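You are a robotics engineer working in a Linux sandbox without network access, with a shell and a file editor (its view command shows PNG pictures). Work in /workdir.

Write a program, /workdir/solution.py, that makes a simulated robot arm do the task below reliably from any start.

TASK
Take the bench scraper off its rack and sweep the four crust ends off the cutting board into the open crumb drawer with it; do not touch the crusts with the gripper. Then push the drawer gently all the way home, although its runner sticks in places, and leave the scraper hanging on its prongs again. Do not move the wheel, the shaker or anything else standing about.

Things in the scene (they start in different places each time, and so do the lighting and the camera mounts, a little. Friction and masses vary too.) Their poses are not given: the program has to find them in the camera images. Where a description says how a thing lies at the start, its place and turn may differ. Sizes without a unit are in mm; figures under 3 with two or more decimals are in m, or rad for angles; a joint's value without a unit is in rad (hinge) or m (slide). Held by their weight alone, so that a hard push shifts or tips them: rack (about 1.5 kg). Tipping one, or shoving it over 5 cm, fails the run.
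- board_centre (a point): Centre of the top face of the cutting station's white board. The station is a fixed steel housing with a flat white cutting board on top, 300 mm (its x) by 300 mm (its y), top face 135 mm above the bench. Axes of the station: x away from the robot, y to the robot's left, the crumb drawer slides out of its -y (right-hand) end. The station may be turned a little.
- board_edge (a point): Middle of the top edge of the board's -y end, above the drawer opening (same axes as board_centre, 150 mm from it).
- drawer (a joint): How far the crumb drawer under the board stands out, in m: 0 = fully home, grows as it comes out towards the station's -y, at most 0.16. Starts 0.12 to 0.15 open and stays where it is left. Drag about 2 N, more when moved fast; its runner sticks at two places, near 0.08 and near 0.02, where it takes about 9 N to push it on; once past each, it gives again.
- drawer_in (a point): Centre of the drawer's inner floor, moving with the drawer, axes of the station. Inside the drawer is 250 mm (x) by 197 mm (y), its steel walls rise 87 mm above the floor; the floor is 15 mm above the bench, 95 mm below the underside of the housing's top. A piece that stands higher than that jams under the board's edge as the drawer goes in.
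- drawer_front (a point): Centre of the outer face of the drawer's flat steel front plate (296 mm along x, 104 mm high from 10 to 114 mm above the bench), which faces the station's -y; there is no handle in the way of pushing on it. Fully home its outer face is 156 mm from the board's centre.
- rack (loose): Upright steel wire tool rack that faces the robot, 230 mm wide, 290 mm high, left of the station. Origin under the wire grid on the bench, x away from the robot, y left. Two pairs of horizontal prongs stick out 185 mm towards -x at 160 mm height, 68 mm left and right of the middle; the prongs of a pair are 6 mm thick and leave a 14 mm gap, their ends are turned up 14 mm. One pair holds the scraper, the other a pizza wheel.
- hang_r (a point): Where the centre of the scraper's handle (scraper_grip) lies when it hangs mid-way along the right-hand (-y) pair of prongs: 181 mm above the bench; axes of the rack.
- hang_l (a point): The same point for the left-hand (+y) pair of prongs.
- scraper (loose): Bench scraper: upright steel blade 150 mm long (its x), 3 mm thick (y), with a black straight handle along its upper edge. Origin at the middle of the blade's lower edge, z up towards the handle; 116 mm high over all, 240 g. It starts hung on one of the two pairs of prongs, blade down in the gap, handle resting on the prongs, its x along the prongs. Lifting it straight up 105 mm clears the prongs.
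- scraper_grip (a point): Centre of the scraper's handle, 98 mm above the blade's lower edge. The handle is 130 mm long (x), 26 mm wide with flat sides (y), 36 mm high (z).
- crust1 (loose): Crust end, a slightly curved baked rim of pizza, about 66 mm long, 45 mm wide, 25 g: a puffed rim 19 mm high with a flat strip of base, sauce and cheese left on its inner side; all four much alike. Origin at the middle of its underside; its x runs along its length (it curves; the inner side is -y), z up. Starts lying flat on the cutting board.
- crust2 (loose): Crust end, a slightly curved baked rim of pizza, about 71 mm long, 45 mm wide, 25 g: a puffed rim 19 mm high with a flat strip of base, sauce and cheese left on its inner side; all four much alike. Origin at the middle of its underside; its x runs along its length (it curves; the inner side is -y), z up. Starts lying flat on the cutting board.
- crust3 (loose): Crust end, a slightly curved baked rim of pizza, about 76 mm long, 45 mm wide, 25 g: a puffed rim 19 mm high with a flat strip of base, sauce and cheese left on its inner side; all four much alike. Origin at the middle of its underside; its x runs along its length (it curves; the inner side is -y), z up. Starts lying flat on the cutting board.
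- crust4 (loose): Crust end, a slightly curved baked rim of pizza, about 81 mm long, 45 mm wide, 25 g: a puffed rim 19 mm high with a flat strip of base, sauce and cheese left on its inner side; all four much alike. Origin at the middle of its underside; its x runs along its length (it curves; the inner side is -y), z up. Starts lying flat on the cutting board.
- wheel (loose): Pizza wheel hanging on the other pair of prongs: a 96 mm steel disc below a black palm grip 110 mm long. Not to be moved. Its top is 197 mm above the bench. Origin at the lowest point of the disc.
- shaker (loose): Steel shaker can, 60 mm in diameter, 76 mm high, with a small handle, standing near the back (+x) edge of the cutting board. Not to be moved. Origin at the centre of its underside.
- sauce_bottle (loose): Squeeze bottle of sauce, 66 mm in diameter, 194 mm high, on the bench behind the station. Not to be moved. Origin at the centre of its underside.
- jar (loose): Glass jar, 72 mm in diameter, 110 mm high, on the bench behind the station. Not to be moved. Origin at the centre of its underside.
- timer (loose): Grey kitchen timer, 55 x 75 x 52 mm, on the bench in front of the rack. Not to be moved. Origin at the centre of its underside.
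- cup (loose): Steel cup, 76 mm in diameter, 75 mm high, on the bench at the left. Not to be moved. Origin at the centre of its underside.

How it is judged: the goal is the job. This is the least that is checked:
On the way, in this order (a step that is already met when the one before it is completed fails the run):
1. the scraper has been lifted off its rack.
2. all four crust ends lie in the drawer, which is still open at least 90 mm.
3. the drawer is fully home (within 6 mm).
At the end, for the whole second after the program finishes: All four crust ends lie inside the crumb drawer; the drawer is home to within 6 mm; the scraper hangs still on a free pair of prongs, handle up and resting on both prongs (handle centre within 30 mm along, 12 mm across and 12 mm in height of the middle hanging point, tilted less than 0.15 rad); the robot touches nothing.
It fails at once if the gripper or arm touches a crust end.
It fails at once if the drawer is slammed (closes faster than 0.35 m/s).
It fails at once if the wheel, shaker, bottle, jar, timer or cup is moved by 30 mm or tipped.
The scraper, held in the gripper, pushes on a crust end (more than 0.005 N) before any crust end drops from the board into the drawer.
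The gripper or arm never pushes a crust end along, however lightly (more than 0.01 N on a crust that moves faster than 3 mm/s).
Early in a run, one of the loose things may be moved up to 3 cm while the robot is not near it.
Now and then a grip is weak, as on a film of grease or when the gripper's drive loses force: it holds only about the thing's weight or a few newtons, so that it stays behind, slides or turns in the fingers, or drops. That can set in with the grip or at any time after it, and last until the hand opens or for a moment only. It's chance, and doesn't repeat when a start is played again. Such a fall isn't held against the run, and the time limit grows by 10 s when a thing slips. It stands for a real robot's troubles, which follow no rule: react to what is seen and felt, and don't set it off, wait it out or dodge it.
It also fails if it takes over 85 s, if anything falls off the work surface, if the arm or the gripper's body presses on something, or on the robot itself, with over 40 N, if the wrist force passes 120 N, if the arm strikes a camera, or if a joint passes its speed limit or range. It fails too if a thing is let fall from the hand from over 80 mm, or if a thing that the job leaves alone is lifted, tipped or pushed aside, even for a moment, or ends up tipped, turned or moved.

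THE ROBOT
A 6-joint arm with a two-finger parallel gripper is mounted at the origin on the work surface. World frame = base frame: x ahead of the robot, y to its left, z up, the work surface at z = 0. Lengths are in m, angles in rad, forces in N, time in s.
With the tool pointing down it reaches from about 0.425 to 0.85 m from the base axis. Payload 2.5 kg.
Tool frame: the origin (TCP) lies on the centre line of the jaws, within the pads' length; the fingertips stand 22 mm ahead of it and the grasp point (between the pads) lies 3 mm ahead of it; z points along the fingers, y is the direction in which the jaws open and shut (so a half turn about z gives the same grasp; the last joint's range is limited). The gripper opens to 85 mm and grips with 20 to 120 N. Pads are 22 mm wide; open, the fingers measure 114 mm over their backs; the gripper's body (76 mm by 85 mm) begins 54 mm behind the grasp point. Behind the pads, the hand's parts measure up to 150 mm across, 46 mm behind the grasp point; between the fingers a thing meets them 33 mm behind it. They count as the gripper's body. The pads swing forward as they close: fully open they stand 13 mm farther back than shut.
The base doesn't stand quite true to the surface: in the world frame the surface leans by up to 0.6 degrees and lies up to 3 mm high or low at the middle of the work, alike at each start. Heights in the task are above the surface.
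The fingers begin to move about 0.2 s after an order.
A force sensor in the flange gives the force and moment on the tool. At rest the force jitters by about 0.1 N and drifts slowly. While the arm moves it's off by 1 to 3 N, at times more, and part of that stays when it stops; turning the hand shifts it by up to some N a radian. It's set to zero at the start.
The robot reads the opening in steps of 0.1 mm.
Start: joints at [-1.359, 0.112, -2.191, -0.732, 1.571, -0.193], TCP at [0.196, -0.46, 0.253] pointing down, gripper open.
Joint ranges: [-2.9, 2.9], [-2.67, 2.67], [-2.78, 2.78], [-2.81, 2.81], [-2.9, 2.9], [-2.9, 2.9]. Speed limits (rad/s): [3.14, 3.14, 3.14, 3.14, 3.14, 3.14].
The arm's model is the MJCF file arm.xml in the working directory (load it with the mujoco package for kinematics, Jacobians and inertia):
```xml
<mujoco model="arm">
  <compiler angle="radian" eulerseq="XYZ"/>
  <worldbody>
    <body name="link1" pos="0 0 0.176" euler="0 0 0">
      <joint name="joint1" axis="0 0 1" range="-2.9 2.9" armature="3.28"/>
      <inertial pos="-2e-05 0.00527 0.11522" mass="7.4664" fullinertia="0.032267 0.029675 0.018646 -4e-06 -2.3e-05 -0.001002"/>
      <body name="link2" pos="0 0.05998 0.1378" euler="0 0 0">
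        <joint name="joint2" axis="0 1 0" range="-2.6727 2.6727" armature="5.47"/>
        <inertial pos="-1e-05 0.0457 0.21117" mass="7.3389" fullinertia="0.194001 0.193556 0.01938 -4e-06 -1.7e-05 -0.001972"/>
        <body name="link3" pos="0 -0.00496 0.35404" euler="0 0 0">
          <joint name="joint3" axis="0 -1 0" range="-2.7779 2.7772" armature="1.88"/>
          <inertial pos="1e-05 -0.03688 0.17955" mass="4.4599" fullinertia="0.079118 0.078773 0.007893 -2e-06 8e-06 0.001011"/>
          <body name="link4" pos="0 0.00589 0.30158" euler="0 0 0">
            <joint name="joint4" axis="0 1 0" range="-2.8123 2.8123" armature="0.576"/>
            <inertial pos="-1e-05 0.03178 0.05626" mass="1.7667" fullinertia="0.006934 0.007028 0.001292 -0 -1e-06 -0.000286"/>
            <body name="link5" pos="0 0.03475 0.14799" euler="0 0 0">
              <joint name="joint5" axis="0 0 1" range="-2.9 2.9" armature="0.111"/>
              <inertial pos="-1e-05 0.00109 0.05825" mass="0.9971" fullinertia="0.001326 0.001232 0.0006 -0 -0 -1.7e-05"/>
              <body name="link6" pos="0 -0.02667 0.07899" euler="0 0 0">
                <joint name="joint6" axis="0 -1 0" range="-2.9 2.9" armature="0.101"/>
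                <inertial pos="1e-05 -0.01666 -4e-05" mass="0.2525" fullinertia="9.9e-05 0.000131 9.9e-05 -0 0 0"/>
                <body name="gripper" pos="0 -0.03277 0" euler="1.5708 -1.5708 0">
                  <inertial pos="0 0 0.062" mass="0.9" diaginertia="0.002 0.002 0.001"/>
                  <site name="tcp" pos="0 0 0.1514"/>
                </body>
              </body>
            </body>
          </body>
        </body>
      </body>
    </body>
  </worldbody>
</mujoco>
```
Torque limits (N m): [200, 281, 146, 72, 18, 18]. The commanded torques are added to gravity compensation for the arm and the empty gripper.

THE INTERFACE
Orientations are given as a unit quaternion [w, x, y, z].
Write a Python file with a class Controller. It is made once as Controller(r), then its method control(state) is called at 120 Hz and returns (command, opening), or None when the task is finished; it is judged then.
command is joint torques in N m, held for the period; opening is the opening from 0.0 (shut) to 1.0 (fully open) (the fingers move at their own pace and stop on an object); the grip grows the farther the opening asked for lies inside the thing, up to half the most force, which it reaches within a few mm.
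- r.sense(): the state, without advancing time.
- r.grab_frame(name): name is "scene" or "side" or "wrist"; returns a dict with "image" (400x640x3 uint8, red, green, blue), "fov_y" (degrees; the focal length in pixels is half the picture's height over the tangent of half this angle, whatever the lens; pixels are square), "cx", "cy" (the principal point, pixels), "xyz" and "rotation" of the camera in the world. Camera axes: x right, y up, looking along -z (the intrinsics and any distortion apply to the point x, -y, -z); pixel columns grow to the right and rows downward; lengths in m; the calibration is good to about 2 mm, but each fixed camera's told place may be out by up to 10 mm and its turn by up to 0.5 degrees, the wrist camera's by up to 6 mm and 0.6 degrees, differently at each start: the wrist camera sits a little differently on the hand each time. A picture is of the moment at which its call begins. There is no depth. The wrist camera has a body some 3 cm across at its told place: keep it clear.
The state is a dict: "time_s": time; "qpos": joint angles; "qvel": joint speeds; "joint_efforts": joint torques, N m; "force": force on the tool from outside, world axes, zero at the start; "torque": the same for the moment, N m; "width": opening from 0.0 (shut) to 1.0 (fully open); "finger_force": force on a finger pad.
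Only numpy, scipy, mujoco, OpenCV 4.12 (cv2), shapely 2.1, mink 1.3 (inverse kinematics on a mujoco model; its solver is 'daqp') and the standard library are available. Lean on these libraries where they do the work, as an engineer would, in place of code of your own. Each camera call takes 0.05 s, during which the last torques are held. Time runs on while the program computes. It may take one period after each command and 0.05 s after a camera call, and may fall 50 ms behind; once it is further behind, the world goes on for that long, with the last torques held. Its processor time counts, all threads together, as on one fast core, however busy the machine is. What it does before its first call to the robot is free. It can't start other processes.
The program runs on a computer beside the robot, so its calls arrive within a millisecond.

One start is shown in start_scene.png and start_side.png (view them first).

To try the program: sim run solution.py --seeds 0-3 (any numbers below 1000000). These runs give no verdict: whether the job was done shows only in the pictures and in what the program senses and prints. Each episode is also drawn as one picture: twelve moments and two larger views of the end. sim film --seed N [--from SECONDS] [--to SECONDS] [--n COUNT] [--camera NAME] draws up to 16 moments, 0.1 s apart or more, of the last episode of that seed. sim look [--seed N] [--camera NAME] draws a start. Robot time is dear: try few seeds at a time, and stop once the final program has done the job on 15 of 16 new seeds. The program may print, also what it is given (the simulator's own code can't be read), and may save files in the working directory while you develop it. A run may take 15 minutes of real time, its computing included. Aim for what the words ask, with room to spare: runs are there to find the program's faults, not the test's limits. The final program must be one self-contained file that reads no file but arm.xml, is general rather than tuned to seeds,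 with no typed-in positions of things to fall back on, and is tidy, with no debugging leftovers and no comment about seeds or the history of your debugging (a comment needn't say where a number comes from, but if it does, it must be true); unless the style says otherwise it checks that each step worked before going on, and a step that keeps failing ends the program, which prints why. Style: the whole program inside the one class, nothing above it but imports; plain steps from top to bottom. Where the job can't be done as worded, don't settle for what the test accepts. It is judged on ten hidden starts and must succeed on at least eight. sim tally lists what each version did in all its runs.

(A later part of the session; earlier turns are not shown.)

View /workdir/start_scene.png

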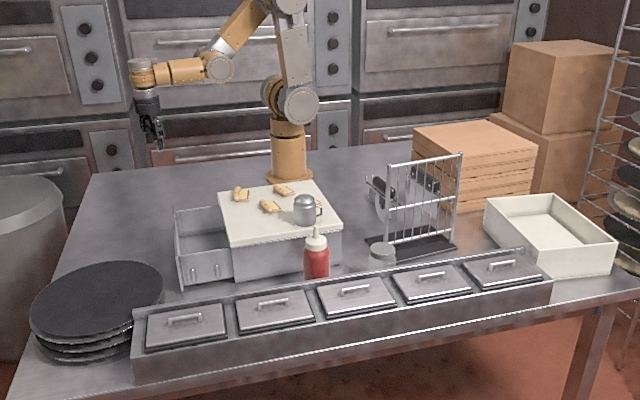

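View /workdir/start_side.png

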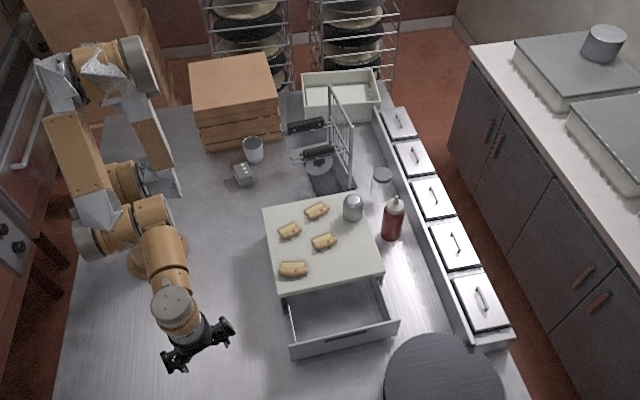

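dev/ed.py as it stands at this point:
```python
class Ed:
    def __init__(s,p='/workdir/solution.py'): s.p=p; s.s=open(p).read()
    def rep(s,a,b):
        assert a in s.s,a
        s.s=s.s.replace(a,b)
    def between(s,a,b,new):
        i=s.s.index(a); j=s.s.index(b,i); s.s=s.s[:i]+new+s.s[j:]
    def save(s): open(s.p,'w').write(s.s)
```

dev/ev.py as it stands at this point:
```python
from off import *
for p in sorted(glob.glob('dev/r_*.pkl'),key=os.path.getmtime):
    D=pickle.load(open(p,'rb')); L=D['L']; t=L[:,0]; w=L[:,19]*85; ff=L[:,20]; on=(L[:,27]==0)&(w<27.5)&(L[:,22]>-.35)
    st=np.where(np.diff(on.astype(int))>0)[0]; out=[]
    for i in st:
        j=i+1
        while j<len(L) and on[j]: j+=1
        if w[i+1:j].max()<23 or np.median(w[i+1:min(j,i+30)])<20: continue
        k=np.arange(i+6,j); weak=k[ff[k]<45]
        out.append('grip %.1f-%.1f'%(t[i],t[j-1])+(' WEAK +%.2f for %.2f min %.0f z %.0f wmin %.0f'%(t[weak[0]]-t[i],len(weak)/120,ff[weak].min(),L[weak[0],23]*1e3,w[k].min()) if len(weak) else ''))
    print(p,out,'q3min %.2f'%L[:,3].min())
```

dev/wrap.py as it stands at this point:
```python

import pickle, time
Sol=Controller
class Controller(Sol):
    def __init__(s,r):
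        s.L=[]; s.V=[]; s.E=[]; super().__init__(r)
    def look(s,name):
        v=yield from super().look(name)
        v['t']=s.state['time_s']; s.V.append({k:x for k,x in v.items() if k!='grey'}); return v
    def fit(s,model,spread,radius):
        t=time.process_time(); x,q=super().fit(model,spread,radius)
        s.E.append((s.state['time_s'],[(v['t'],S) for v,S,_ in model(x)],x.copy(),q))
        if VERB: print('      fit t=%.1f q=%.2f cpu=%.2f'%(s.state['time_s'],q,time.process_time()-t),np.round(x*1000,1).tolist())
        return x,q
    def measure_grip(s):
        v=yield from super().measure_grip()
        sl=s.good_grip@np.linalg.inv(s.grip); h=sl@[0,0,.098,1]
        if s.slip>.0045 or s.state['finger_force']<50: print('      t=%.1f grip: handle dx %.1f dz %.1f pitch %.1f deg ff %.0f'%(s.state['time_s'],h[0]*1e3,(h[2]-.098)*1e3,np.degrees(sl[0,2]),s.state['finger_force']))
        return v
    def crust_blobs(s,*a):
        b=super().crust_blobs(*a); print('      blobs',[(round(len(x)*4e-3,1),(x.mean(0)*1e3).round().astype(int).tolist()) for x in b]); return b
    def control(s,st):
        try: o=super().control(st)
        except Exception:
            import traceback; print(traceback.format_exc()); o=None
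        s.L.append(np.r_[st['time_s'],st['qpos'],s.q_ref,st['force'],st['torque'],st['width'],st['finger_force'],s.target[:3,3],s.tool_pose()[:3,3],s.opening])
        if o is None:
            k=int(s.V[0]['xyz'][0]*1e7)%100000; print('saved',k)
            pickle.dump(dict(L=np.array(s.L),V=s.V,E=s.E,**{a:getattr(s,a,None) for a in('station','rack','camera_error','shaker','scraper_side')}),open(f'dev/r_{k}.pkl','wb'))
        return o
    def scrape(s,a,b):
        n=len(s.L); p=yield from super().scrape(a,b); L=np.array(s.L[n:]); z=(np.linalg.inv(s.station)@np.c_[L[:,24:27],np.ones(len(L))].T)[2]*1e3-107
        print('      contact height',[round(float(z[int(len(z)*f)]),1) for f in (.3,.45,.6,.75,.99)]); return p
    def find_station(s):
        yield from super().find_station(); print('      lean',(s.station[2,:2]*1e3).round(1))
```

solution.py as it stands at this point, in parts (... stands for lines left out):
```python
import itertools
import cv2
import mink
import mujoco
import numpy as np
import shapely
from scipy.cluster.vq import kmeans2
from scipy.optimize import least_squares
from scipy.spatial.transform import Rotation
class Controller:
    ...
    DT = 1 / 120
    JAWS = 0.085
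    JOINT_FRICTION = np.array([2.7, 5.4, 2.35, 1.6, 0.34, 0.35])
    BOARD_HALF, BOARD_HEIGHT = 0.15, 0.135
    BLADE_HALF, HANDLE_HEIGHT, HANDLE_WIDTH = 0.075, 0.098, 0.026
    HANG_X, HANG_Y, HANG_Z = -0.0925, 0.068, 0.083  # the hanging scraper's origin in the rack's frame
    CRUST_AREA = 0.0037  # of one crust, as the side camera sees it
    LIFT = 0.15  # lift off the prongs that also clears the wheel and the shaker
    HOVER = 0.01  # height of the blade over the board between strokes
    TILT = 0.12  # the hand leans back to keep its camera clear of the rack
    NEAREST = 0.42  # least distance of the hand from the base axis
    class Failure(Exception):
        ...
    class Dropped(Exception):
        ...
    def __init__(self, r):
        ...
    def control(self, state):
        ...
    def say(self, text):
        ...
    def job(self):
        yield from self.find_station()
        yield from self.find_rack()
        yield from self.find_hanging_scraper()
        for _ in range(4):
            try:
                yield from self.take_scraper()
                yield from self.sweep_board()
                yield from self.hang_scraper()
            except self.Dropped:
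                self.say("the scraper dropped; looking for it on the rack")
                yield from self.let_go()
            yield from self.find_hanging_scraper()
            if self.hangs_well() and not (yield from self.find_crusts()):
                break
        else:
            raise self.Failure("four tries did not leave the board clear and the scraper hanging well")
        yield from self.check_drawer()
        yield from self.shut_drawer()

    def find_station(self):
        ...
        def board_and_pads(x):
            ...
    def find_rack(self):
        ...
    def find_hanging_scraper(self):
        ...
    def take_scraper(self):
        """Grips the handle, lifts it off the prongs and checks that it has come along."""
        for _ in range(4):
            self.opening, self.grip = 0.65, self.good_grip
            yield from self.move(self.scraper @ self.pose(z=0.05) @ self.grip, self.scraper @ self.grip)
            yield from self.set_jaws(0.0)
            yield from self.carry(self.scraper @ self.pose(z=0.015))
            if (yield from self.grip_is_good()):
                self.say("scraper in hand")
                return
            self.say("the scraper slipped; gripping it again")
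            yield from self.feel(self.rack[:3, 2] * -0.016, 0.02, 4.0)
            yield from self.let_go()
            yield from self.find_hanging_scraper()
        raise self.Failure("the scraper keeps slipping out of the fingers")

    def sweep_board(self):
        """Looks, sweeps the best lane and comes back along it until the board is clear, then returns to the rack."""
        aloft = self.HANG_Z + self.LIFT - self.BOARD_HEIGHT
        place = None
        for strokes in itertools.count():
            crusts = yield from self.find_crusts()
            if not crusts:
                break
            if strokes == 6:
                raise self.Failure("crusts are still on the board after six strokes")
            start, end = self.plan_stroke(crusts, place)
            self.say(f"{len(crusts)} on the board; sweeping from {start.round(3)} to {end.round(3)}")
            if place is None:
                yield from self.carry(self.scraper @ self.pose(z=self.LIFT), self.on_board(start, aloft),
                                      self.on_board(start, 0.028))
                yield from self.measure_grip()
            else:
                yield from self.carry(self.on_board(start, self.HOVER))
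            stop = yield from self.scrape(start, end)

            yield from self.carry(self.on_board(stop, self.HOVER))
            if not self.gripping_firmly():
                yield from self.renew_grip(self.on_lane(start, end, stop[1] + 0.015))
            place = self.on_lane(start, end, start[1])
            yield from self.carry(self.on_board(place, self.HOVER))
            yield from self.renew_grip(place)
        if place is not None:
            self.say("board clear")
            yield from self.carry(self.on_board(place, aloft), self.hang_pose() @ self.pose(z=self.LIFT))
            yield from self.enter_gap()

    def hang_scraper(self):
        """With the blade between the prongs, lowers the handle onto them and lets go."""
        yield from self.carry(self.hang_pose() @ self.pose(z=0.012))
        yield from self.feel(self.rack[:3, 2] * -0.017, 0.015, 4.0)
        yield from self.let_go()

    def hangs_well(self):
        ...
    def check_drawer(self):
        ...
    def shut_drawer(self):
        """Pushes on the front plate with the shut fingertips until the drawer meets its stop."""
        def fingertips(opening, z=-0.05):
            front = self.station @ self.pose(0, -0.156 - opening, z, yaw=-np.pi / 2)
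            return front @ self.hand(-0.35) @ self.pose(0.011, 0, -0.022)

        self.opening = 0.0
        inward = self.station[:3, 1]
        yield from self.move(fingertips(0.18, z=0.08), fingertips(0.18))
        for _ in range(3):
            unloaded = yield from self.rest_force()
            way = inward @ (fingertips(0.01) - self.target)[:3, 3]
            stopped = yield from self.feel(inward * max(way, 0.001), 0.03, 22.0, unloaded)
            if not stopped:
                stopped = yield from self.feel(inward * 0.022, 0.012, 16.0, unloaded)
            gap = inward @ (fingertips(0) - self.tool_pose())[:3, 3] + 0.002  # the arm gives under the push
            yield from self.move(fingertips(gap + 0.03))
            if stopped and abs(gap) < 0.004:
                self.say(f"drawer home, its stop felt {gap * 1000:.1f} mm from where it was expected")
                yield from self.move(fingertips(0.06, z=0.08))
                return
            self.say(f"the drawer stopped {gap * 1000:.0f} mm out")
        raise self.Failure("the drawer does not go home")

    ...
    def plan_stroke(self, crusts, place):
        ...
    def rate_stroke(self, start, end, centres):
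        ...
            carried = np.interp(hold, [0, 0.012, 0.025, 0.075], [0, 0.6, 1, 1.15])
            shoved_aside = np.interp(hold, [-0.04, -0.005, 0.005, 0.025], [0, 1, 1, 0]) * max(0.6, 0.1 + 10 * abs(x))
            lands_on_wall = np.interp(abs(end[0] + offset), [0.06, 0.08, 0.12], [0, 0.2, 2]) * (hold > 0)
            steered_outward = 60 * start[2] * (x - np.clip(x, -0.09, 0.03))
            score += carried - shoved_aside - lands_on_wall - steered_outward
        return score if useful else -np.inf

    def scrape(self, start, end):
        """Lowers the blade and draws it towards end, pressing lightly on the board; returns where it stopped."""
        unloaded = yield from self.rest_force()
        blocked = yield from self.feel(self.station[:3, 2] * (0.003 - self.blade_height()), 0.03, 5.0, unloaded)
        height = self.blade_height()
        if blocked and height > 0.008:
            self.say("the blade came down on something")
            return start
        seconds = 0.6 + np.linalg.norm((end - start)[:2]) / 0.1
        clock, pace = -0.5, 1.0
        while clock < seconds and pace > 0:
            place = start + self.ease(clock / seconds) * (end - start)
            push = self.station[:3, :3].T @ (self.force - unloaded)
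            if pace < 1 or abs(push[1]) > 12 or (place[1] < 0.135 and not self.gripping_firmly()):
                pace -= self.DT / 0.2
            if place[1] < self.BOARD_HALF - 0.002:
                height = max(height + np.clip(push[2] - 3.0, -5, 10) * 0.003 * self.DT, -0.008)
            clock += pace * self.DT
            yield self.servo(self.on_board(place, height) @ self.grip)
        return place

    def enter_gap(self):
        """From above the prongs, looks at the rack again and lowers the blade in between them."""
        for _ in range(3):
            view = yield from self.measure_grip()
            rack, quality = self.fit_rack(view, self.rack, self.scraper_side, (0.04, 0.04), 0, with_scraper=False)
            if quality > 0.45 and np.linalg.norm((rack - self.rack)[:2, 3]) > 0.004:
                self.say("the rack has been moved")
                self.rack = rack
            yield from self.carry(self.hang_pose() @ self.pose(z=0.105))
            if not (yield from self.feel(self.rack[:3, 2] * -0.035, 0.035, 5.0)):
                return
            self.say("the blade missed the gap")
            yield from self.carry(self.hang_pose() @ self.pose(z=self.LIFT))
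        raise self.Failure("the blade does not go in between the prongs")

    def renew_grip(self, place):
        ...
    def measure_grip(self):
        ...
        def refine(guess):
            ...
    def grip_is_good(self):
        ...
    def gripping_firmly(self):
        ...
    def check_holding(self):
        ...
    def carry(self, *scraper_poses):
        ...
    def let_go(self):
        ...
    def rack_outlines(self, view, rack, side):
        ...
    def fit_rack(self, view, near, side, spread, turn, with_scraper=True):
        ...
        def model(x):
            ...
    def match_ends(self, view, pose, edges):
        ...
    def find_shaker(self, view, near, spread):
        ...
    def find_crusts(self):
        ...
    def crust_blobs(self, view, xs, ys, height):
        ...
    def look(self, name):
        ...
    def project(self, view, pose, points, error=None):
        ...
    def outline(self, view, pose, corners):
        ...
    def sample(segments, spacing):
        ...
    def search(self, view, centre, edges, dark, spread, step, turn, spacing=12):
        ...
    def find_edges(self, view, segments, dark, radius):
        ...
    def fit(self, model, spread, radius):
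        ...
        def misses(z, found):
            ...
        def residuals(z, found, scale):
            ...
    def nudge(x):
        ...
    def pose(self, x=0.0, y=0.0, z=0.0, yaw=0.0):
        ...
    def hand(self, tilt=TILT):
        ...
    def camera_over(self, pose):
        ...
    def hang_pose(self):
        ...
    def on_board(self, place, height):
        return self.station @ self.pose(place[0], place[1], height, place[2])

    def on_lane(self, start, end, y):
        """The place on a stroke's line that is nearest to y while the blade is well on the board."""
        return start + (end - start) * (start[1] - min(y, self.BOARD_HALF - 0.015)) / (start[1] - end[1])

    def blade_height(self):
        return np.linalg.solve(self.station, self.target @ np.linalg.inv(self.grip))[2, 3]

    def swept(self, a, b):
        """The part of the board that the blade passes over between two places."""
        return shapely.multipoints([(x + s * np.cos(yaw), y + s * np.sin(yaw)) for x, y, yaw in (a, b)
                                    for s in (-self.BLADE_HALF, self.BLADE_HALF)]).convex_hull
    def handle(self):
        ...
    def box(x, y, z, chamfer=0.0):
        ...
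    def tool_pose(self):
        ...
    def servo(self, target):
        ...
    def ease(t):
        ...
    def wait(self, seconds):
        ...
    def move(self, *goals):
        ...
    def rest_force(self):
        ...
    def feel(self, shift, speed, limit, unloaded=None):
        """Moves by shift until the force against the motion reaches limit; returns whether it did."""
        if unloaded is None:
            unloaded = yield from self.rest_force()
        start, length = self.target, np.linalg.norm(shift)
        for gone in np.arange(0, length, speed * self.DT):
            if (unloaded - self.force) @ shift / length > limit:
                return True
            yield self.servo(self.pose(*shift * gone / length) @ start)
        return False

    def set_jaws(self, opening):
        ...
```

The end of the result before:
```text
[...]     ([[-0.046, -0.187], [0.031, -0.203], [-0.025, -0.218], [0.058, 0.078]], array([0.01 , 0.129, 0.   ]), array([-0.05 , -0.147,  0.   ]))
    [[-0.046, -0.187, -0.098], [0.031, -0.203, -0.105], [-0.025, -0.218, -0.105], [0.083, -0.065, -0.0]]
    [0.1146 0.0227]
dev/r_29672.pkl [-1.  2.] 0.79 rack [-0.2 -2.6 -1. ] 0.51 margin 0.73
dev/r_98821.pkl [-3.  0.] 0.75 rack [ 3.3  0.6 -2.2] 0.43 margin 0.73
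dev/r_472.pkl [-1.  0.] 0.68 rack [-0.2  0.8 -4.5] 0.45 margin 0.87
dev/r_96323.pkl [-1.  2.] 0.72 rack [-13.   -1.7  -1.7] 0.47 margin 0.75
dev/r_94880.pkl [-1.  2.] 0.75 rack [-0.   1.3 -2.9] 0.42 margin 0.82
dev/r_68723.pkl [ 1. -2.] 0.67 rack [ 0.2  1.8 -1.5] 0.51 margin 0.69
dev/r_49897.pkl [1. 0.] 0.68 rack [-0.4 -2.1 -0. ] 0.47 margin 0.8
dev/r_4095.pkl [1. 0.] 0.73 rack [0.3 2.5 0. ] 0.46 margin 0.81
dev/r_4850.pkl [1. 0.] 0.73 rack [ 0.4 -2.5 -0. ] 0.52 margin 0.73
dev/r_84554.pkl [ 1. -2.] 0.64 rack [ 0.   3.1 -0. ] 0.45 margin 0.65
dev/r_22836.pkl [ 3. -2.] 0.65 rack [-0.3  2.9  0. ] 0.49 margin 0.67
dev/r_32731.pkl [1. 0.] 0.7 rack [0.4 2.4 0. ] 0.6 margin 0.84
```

```bash
cd /workdir; python - <<'E'
import sys,re; sys.path.insert(0,'dev')
from ed import Ed
e=Ed(); rep=e.rep; between=e.between
rep('''            stop = yield from self.scrape(start, end)

''','''            unloaded = yield from self.rest_force()
            yield from self.feel(self.station[:3, 2] * (0.003 - self.blade_height()), 0.03, 5.0, unloaded)
            if self.blade_height() > 0.012:
                self.say("the blade came down on something; backing off to look again")
                place = start + (0, 0.05, 0)
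                yield from self.carry(self.on_board(start, 0.035), self.on_board(place, 0.035))
                continue
            stop = yield from self.scrape(start, end, unloaded)

''')
between("    def scrape(self","        seconds = 0.6",'''    def scrape(self, start, end, unloaded):
        """Draws the blade towards end, pressing lightly on the board; stops early if it catches or the grip fails."""
        height = self.blade_height()
''')
rep('''        """Moves by shift until the force against the motion reaches limit; returns whether it did."""''','''        """Moves by shift until a lasting force against the motion reaches limit; returns whether it did."""''')
rep('''length > limit:
                return True
''','''length > limit:
                if (unloaded - (yield from self.rest_force())) @ shift / length > 0.6 * limit:
                    return True
''')
e.save()
w=Ed('dev/wrap.py'); w.rep("def scrape(s,a,b):","def scrape(s,a,b,u):"); w.rep("scrape(a,b)","scrape(a,b,u)"); w.save()
E
cat > dev/inject.txt <<'E'
VERB=0
W=Controller
class Controller(W):
    weak=None; used=False; mode=None
    def scrape(s,a,b,u):
        s.mode=s.mode if s.mode is not None else int(s.V[0]['xyz'][0]*1e7)%100000
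        if MODES.get(s.mode)=='scrape' and not s.used: s.weak=(s.state['time_s']+2.0,99,.3); s.used=True
        return (yield from super().scrape(a,b,u))
    def enter_gap(s):
        if MODES.get(s.mode)=='gap' and not s.used: s.weak=(s.state['time_s']+.3,s.state['time_s']+.8,.33); s.used=True
        yield from super().enter_gap()
    def plan_stroke(s,cr,pl):
        k=int(s.V[0]['xyz'][0]*1e7)%100000
        if MODES.get(k)=='part' and pl is None:
            a,b=super().plan_stroke(cr,pl); return np.array([-.08,a[1],0]),np.array([-.06,b[1],0])
        return super().plan_stroke(cr,pl)
    def control(s,st):
        o=super().control(st)
        if o is not None and s.weak and s.weak[0]<st['time_s']<s.weak[1]:
            if o[1]>0: s.weak=None
            else: return o[0],s.weak[2]
        return o
MODES={4095:'scrape',32731:'gap',49897:'part'}
E
cat solution.py dev/wrap.py dev/inject.txt > dev/inj.py; sim run dev/inj.py --seeds 4,5,8; python dev/ev.py | tail -3
```

```text
seed 4: ran (53.4 s, 0.25 s of it while the program computed)
  peaks (forces smoothed over 0.04 s; joint_speed as a share of its limit): {'wrist_N': 26.86, 'joint_speed': 0.51}
  printed:
      3.8 s  station at [ 0.55  -0.114  0.129], shaker on it at [0.117 0.036]
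          lean [10.4  7.5]
      7.0 s  rack at [ 0.671  0.249 -0.002], scraper on the right
     11.1 s  scraper in hand
          blobs [(3.4, [-76, -79]), (4.0, [21, -12]), (3.3, [-86, 44]), (3.9, [3, 100])]
     11.2 s  4 on the board; sweeping from [-0.08   0.138  0.   ] to [-0.06  -0.147  0.   ]
          contact height [0.6, 0.6, 0.5, 0.6, 0.5]
          blobs [(8.0, [54, -44])]
     21.4 s  2 on the board; sweeping from [ 0.005  0.048 -0.3  ] to [ 0.025 -0.147  0.   ]
          contact height [0.2, 0.2, 0.2, 0.1, 0.1]
          blobs []
     28.2 s  board clear
     37.7 s  the scraper hangs [ 0.  -0.2] mm from the middle of its prongs
          blobs []
          blobs [(10.4, [-20, -226])]
     50.9 s  drawer home, its stop felt -0.1 mm from where it was expected
     52.1 s  done
    saved 49897
seed 5: ran (54.92 s, 0.3 s of it while the program computed)
  peaks (forces smoothed over 0.04 s; joint_speed as a share of its limit): {'wrist_N': 28.1, 'joint_speed': 0.51}
  printed:
      3.9 s  station at [ 0.522 -0.08   0.129], shaker on it at [0.113 0.076]
          lean [11.8  5.5]
      7.0 s  rack at [ 0.636  0.26  -0.003], scraper on the left
     11.1 s  scraper in hand
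          blobs [(4.1, [-86, -68]), (3.3, [5, -8]), (3.6, [-78, 37]), (3.9, [-2, 104])]
     11.3 s  4 on the board; sweeping from [-0.05   0.144  0.   ] to [-0.03  -0.147  0.   ]
          contact height [0.1, 0.1, 0.0, -0.1, -0.4]
          t=18.4 grip: handle dx -0.0 dz 0.0 pitch -0.0 deg ff 24
     18.4 s  the scraper slipped; gripping it again
          blobs [(14.5, [-36, -86])]
     23.1 s  4 on the board; sweeping from [-0.065 -0.028  0.   ] to [-0.005 -0.147  0.   ]
          contact height [0.1, -0.0, -0.2, -0.3, -0.5]
          blobs []
     29.3 s  board clear
     39.1 s  the scraper hangs [1.3 0.5] mm from the middle of its prongs
          blobs []
          blobs [(10.7, [-9, -226])]
     52.4 s  drawer home, its stop felt -0.4 mm from where it was expected
     53.6 s  done
    saved 4095
seed 8: stopped at 26.75 s: the force at the wrist passed 120 N (26.75 s, 0.29 s of it while the program computed)
  peaks (forces smoothed over 0.04 s; joint_speed as a share of its limit): {'wrist_N': 123.79, 'joint_speed': 0.39}
  printed:
      3.9 s  station at [ 0.543 -0.105  0.129], shaker on it at [0.109 0.02 ]
          lean [8.6 8.2]
      7.0 s  rack at [ 0.687  0.222 -0.002], scraper on the left
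     11.1 s  scraper in hand
          blobs [(4.0, [-83, -69]), (3.8, [2, -19]), (3.5, [-93, 41]), (3.3, [9, 102])]
     11.2 s  4 on the board; sweeping from [-0.05   0.142  0.   ] to [-0.03  -0.147  0.   ]
          contact height [0.9, 1.0, 1.1, 1.3, 1.3]
          blobs []
     21.5 s  board clear
seed 4 drawn, picture: /workdir/pics/film_34_4.png
seed 5 drawn, picture: /workdir/pics/film_34_5.png
seed 8 drawn, picture: /workdir/pics/film_34_8.png
3 run
dev/r_32731.pkl ['grip 10.0-27.6'] q3min -2.38
dev/r_49897.pkl ['grip 10.2-34.7'] q3min -2.41
dev/r_4095.pkl ['grip 10.2-19.8 WEAK +7.39 for 2.12 min 24 z 235 wmin 25', 'grip 20.6-36.1', 'grip 42.7-42.8 WEAK +0.05 for 0.03 min 0 z 315 wmin 16'] q3min -2.45
```

```bash
cd /workdir; sim film --seed 8 --from 24.2 --to 26.7 --n 12 --camera wrist;  sim film --seed 8 --from 24.2 --to 26.7 --n 12 --camera side
```

```text
picture: /workdir/pics/part_1_8.png
picture: /workdir/pics/part_2_8.png
```

View /workdir/pics/part_1_8.png

View /workdir/pics/part_2_8.png

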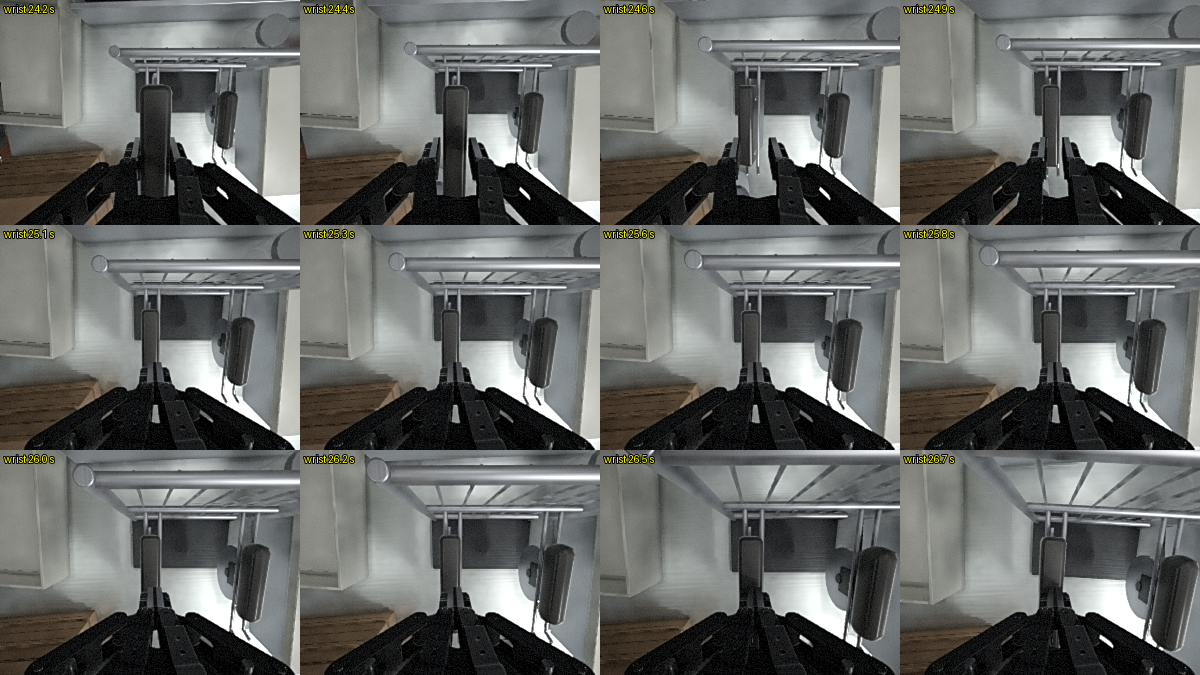

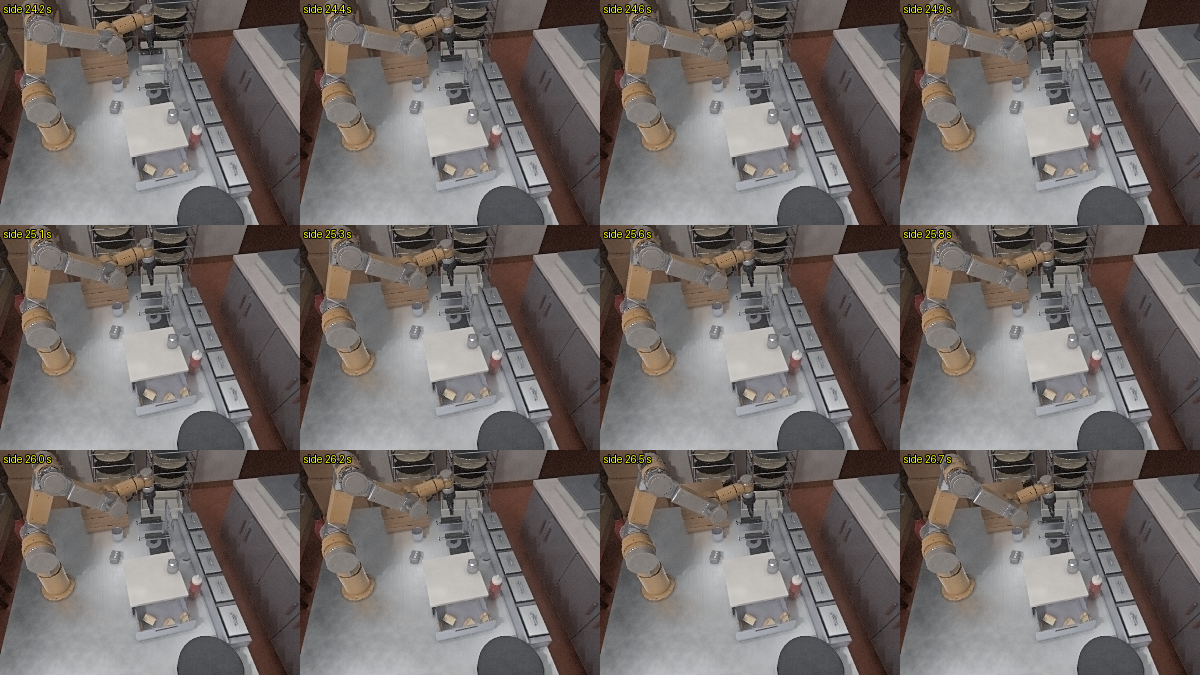

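```bash
cd /workdir; python - <<'E'
import sys,re; sys.path.insert(0,'dev')
from ed import Ed
e=Ed(); rep=e.rep; between=e.between
rep('''            yield from self.feel(self.rack[:3, 2] * -0.016, 0.02, 4.0)
            yield from self.let_go()
''','''            yield from self.hang_scraper()
''')
rep('''        """With the blade between the prongs, lowers the handle onto them and lets go."""
        yield from self.carry(self.hang_pose() @ self.pose(z=0.012))
        yield from self.feel(self.rack[:3, 2] * -0.017, 0.015, 4.0)''','''        """From just above the prongs, with the blade between them, sets the handle down and lets go."""
        yield from self.feel(self.rack[:3, 2] * -0.018, 0.015, 4.0)''')
rep('''            if not (yield from self.feel(self.rack[:3, 2] * -0.035, 0.035, 5.0)):
                return
''','''            yield from self.feel(self.rack[:3, 2] * -0.095, 0.04, 5.0)
            self.check_holding()
            if self.height_over(self.hang_pose()) < 0.045:
                return
''')
rep("self.blade_height()","self.height_over(self.station)")
rep('''    def blade_height(self):
        return np.linalg.solve(self.station,''','''    def height_over(self, frame):
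        """The height of the held scraper's lower edge in the given frame."""
        return np.linalg.solve(frame,''')
rep("inward * 0.022, 0.012, 16.0","inward * 0.022, 0.01, 13.0")
rep("            yield from self.feel(self.station[:3, 2] * (0.003 - self.height_over(self.station)), 0.03, 5.0, unloaded)","            way = self.height_over(self.station) - 0.003\n            yield from self.feel(self.station[:3, 2] * -way, 0.03, 5.0, unloaded)")
e.save()
E
awk 'length>120' solution.py; sed -i "s/^MODES=.*/MODES={32731:'gap',4095:'scrape'}/; s/+2.0,99,.3)/+3.3,99,.307)/" dev/inject.txt; cat solution.py dev/wrap.py dev/inject.txt > dev/inj.py; sim run dev/inj.py --seeds 5,8
```

```text
seed 5: ran (50.37 s, 0.32 s of it while the program computed)
  peaks (forces smoothed over 0.04 s; joint_speed as a share of its limit): {'wrist_N': 19.6, 'joint_speed': 0.51}
  printed:
      3.9 s  station at [ 0.522 -0.08   0.129], shaker on it at [0.113 0.076]
          lean [11.3  5.8]
      7.0 s  rack at [ 0.636  0.26  -0.003], scraper on the left
     11.1 s  scraper in hand
          blobs [(4.1, [-86, -68]), (3.3, [5, -8]), (3.6, [-78, 37]), (3.9, [-2, 104])]
     11.3 s  4 on the board; sweeping from [-0.05   0.144  0.   ] to [-0.03  -0.147  0.   ]
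          contact height [0.1, 0.0, -0.1, -0.3, -0.7]
          t=19.6 grip: handle dx -0.4 dz -9.9 pitch 1.0 deg ff 0
     19.6 s  the scraper slipped; gripping it again
          blobs []
     24.6 s  board clear
     34.3 s  the scraper hangs [0.2 0.5] mm from the middle of its prongs
          blobs []
          blobs [(10.4, [-18, -223])]
     47.8 s  drawer home, its stop felt -0.3 mm from where it was expected
     49.1 s  done
    saved 4095
seed 8: ran (46.1 s, 0.28 s of it while the program computed)
  peaks (forces smoothed over 0.04 s; joint_speed as a share of its limit): {'wrist_N': 23.29, 'joint_speed': 0.53}
  printed:
      3.9 s  station at [ 0.543 -0.105  0.129], shaker on it at [0.109 0.02 ]
          lean [9.1 7.8]
      7.0 s  rack at [ 0.687  0.222 -0.002], scraper on the left
     11.1 s  scraper in hand
          blobs [(4.0, [-83, -69]), (3.8, [2, -19]), (3.5, [-93, 41]), (3.3, [9, 102])]
     11.2 s  4 on the board; sweeping from [-0.05   0.142  0.   ] to [-0.03  -0.147  0.   ]
          contact height [0.8, 0.9, 1.0, 1.1, 1.1]
          blobs []
     21.5 s  board clear
     27.1 s  the scraper dropped; looking for it on the rack
     30.1 s  the scraper hangs [-4.8 -0.2] mm from the middle of its prongs
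          blobs []
          blobs [(5.1, [-82, -214]), (2.3, [27, -232]), (1.8, [98, -223])]
     43.6 s  drawer home, its stop felt -0.9 mm from where it was expected
     44.8 s  done
    saved 32731
seed 5 drawn, picture: /workdir/pics/film_36_5.png
seed 8 drawn, picture: /workdir/pics/film_36_8.png
2 run
```

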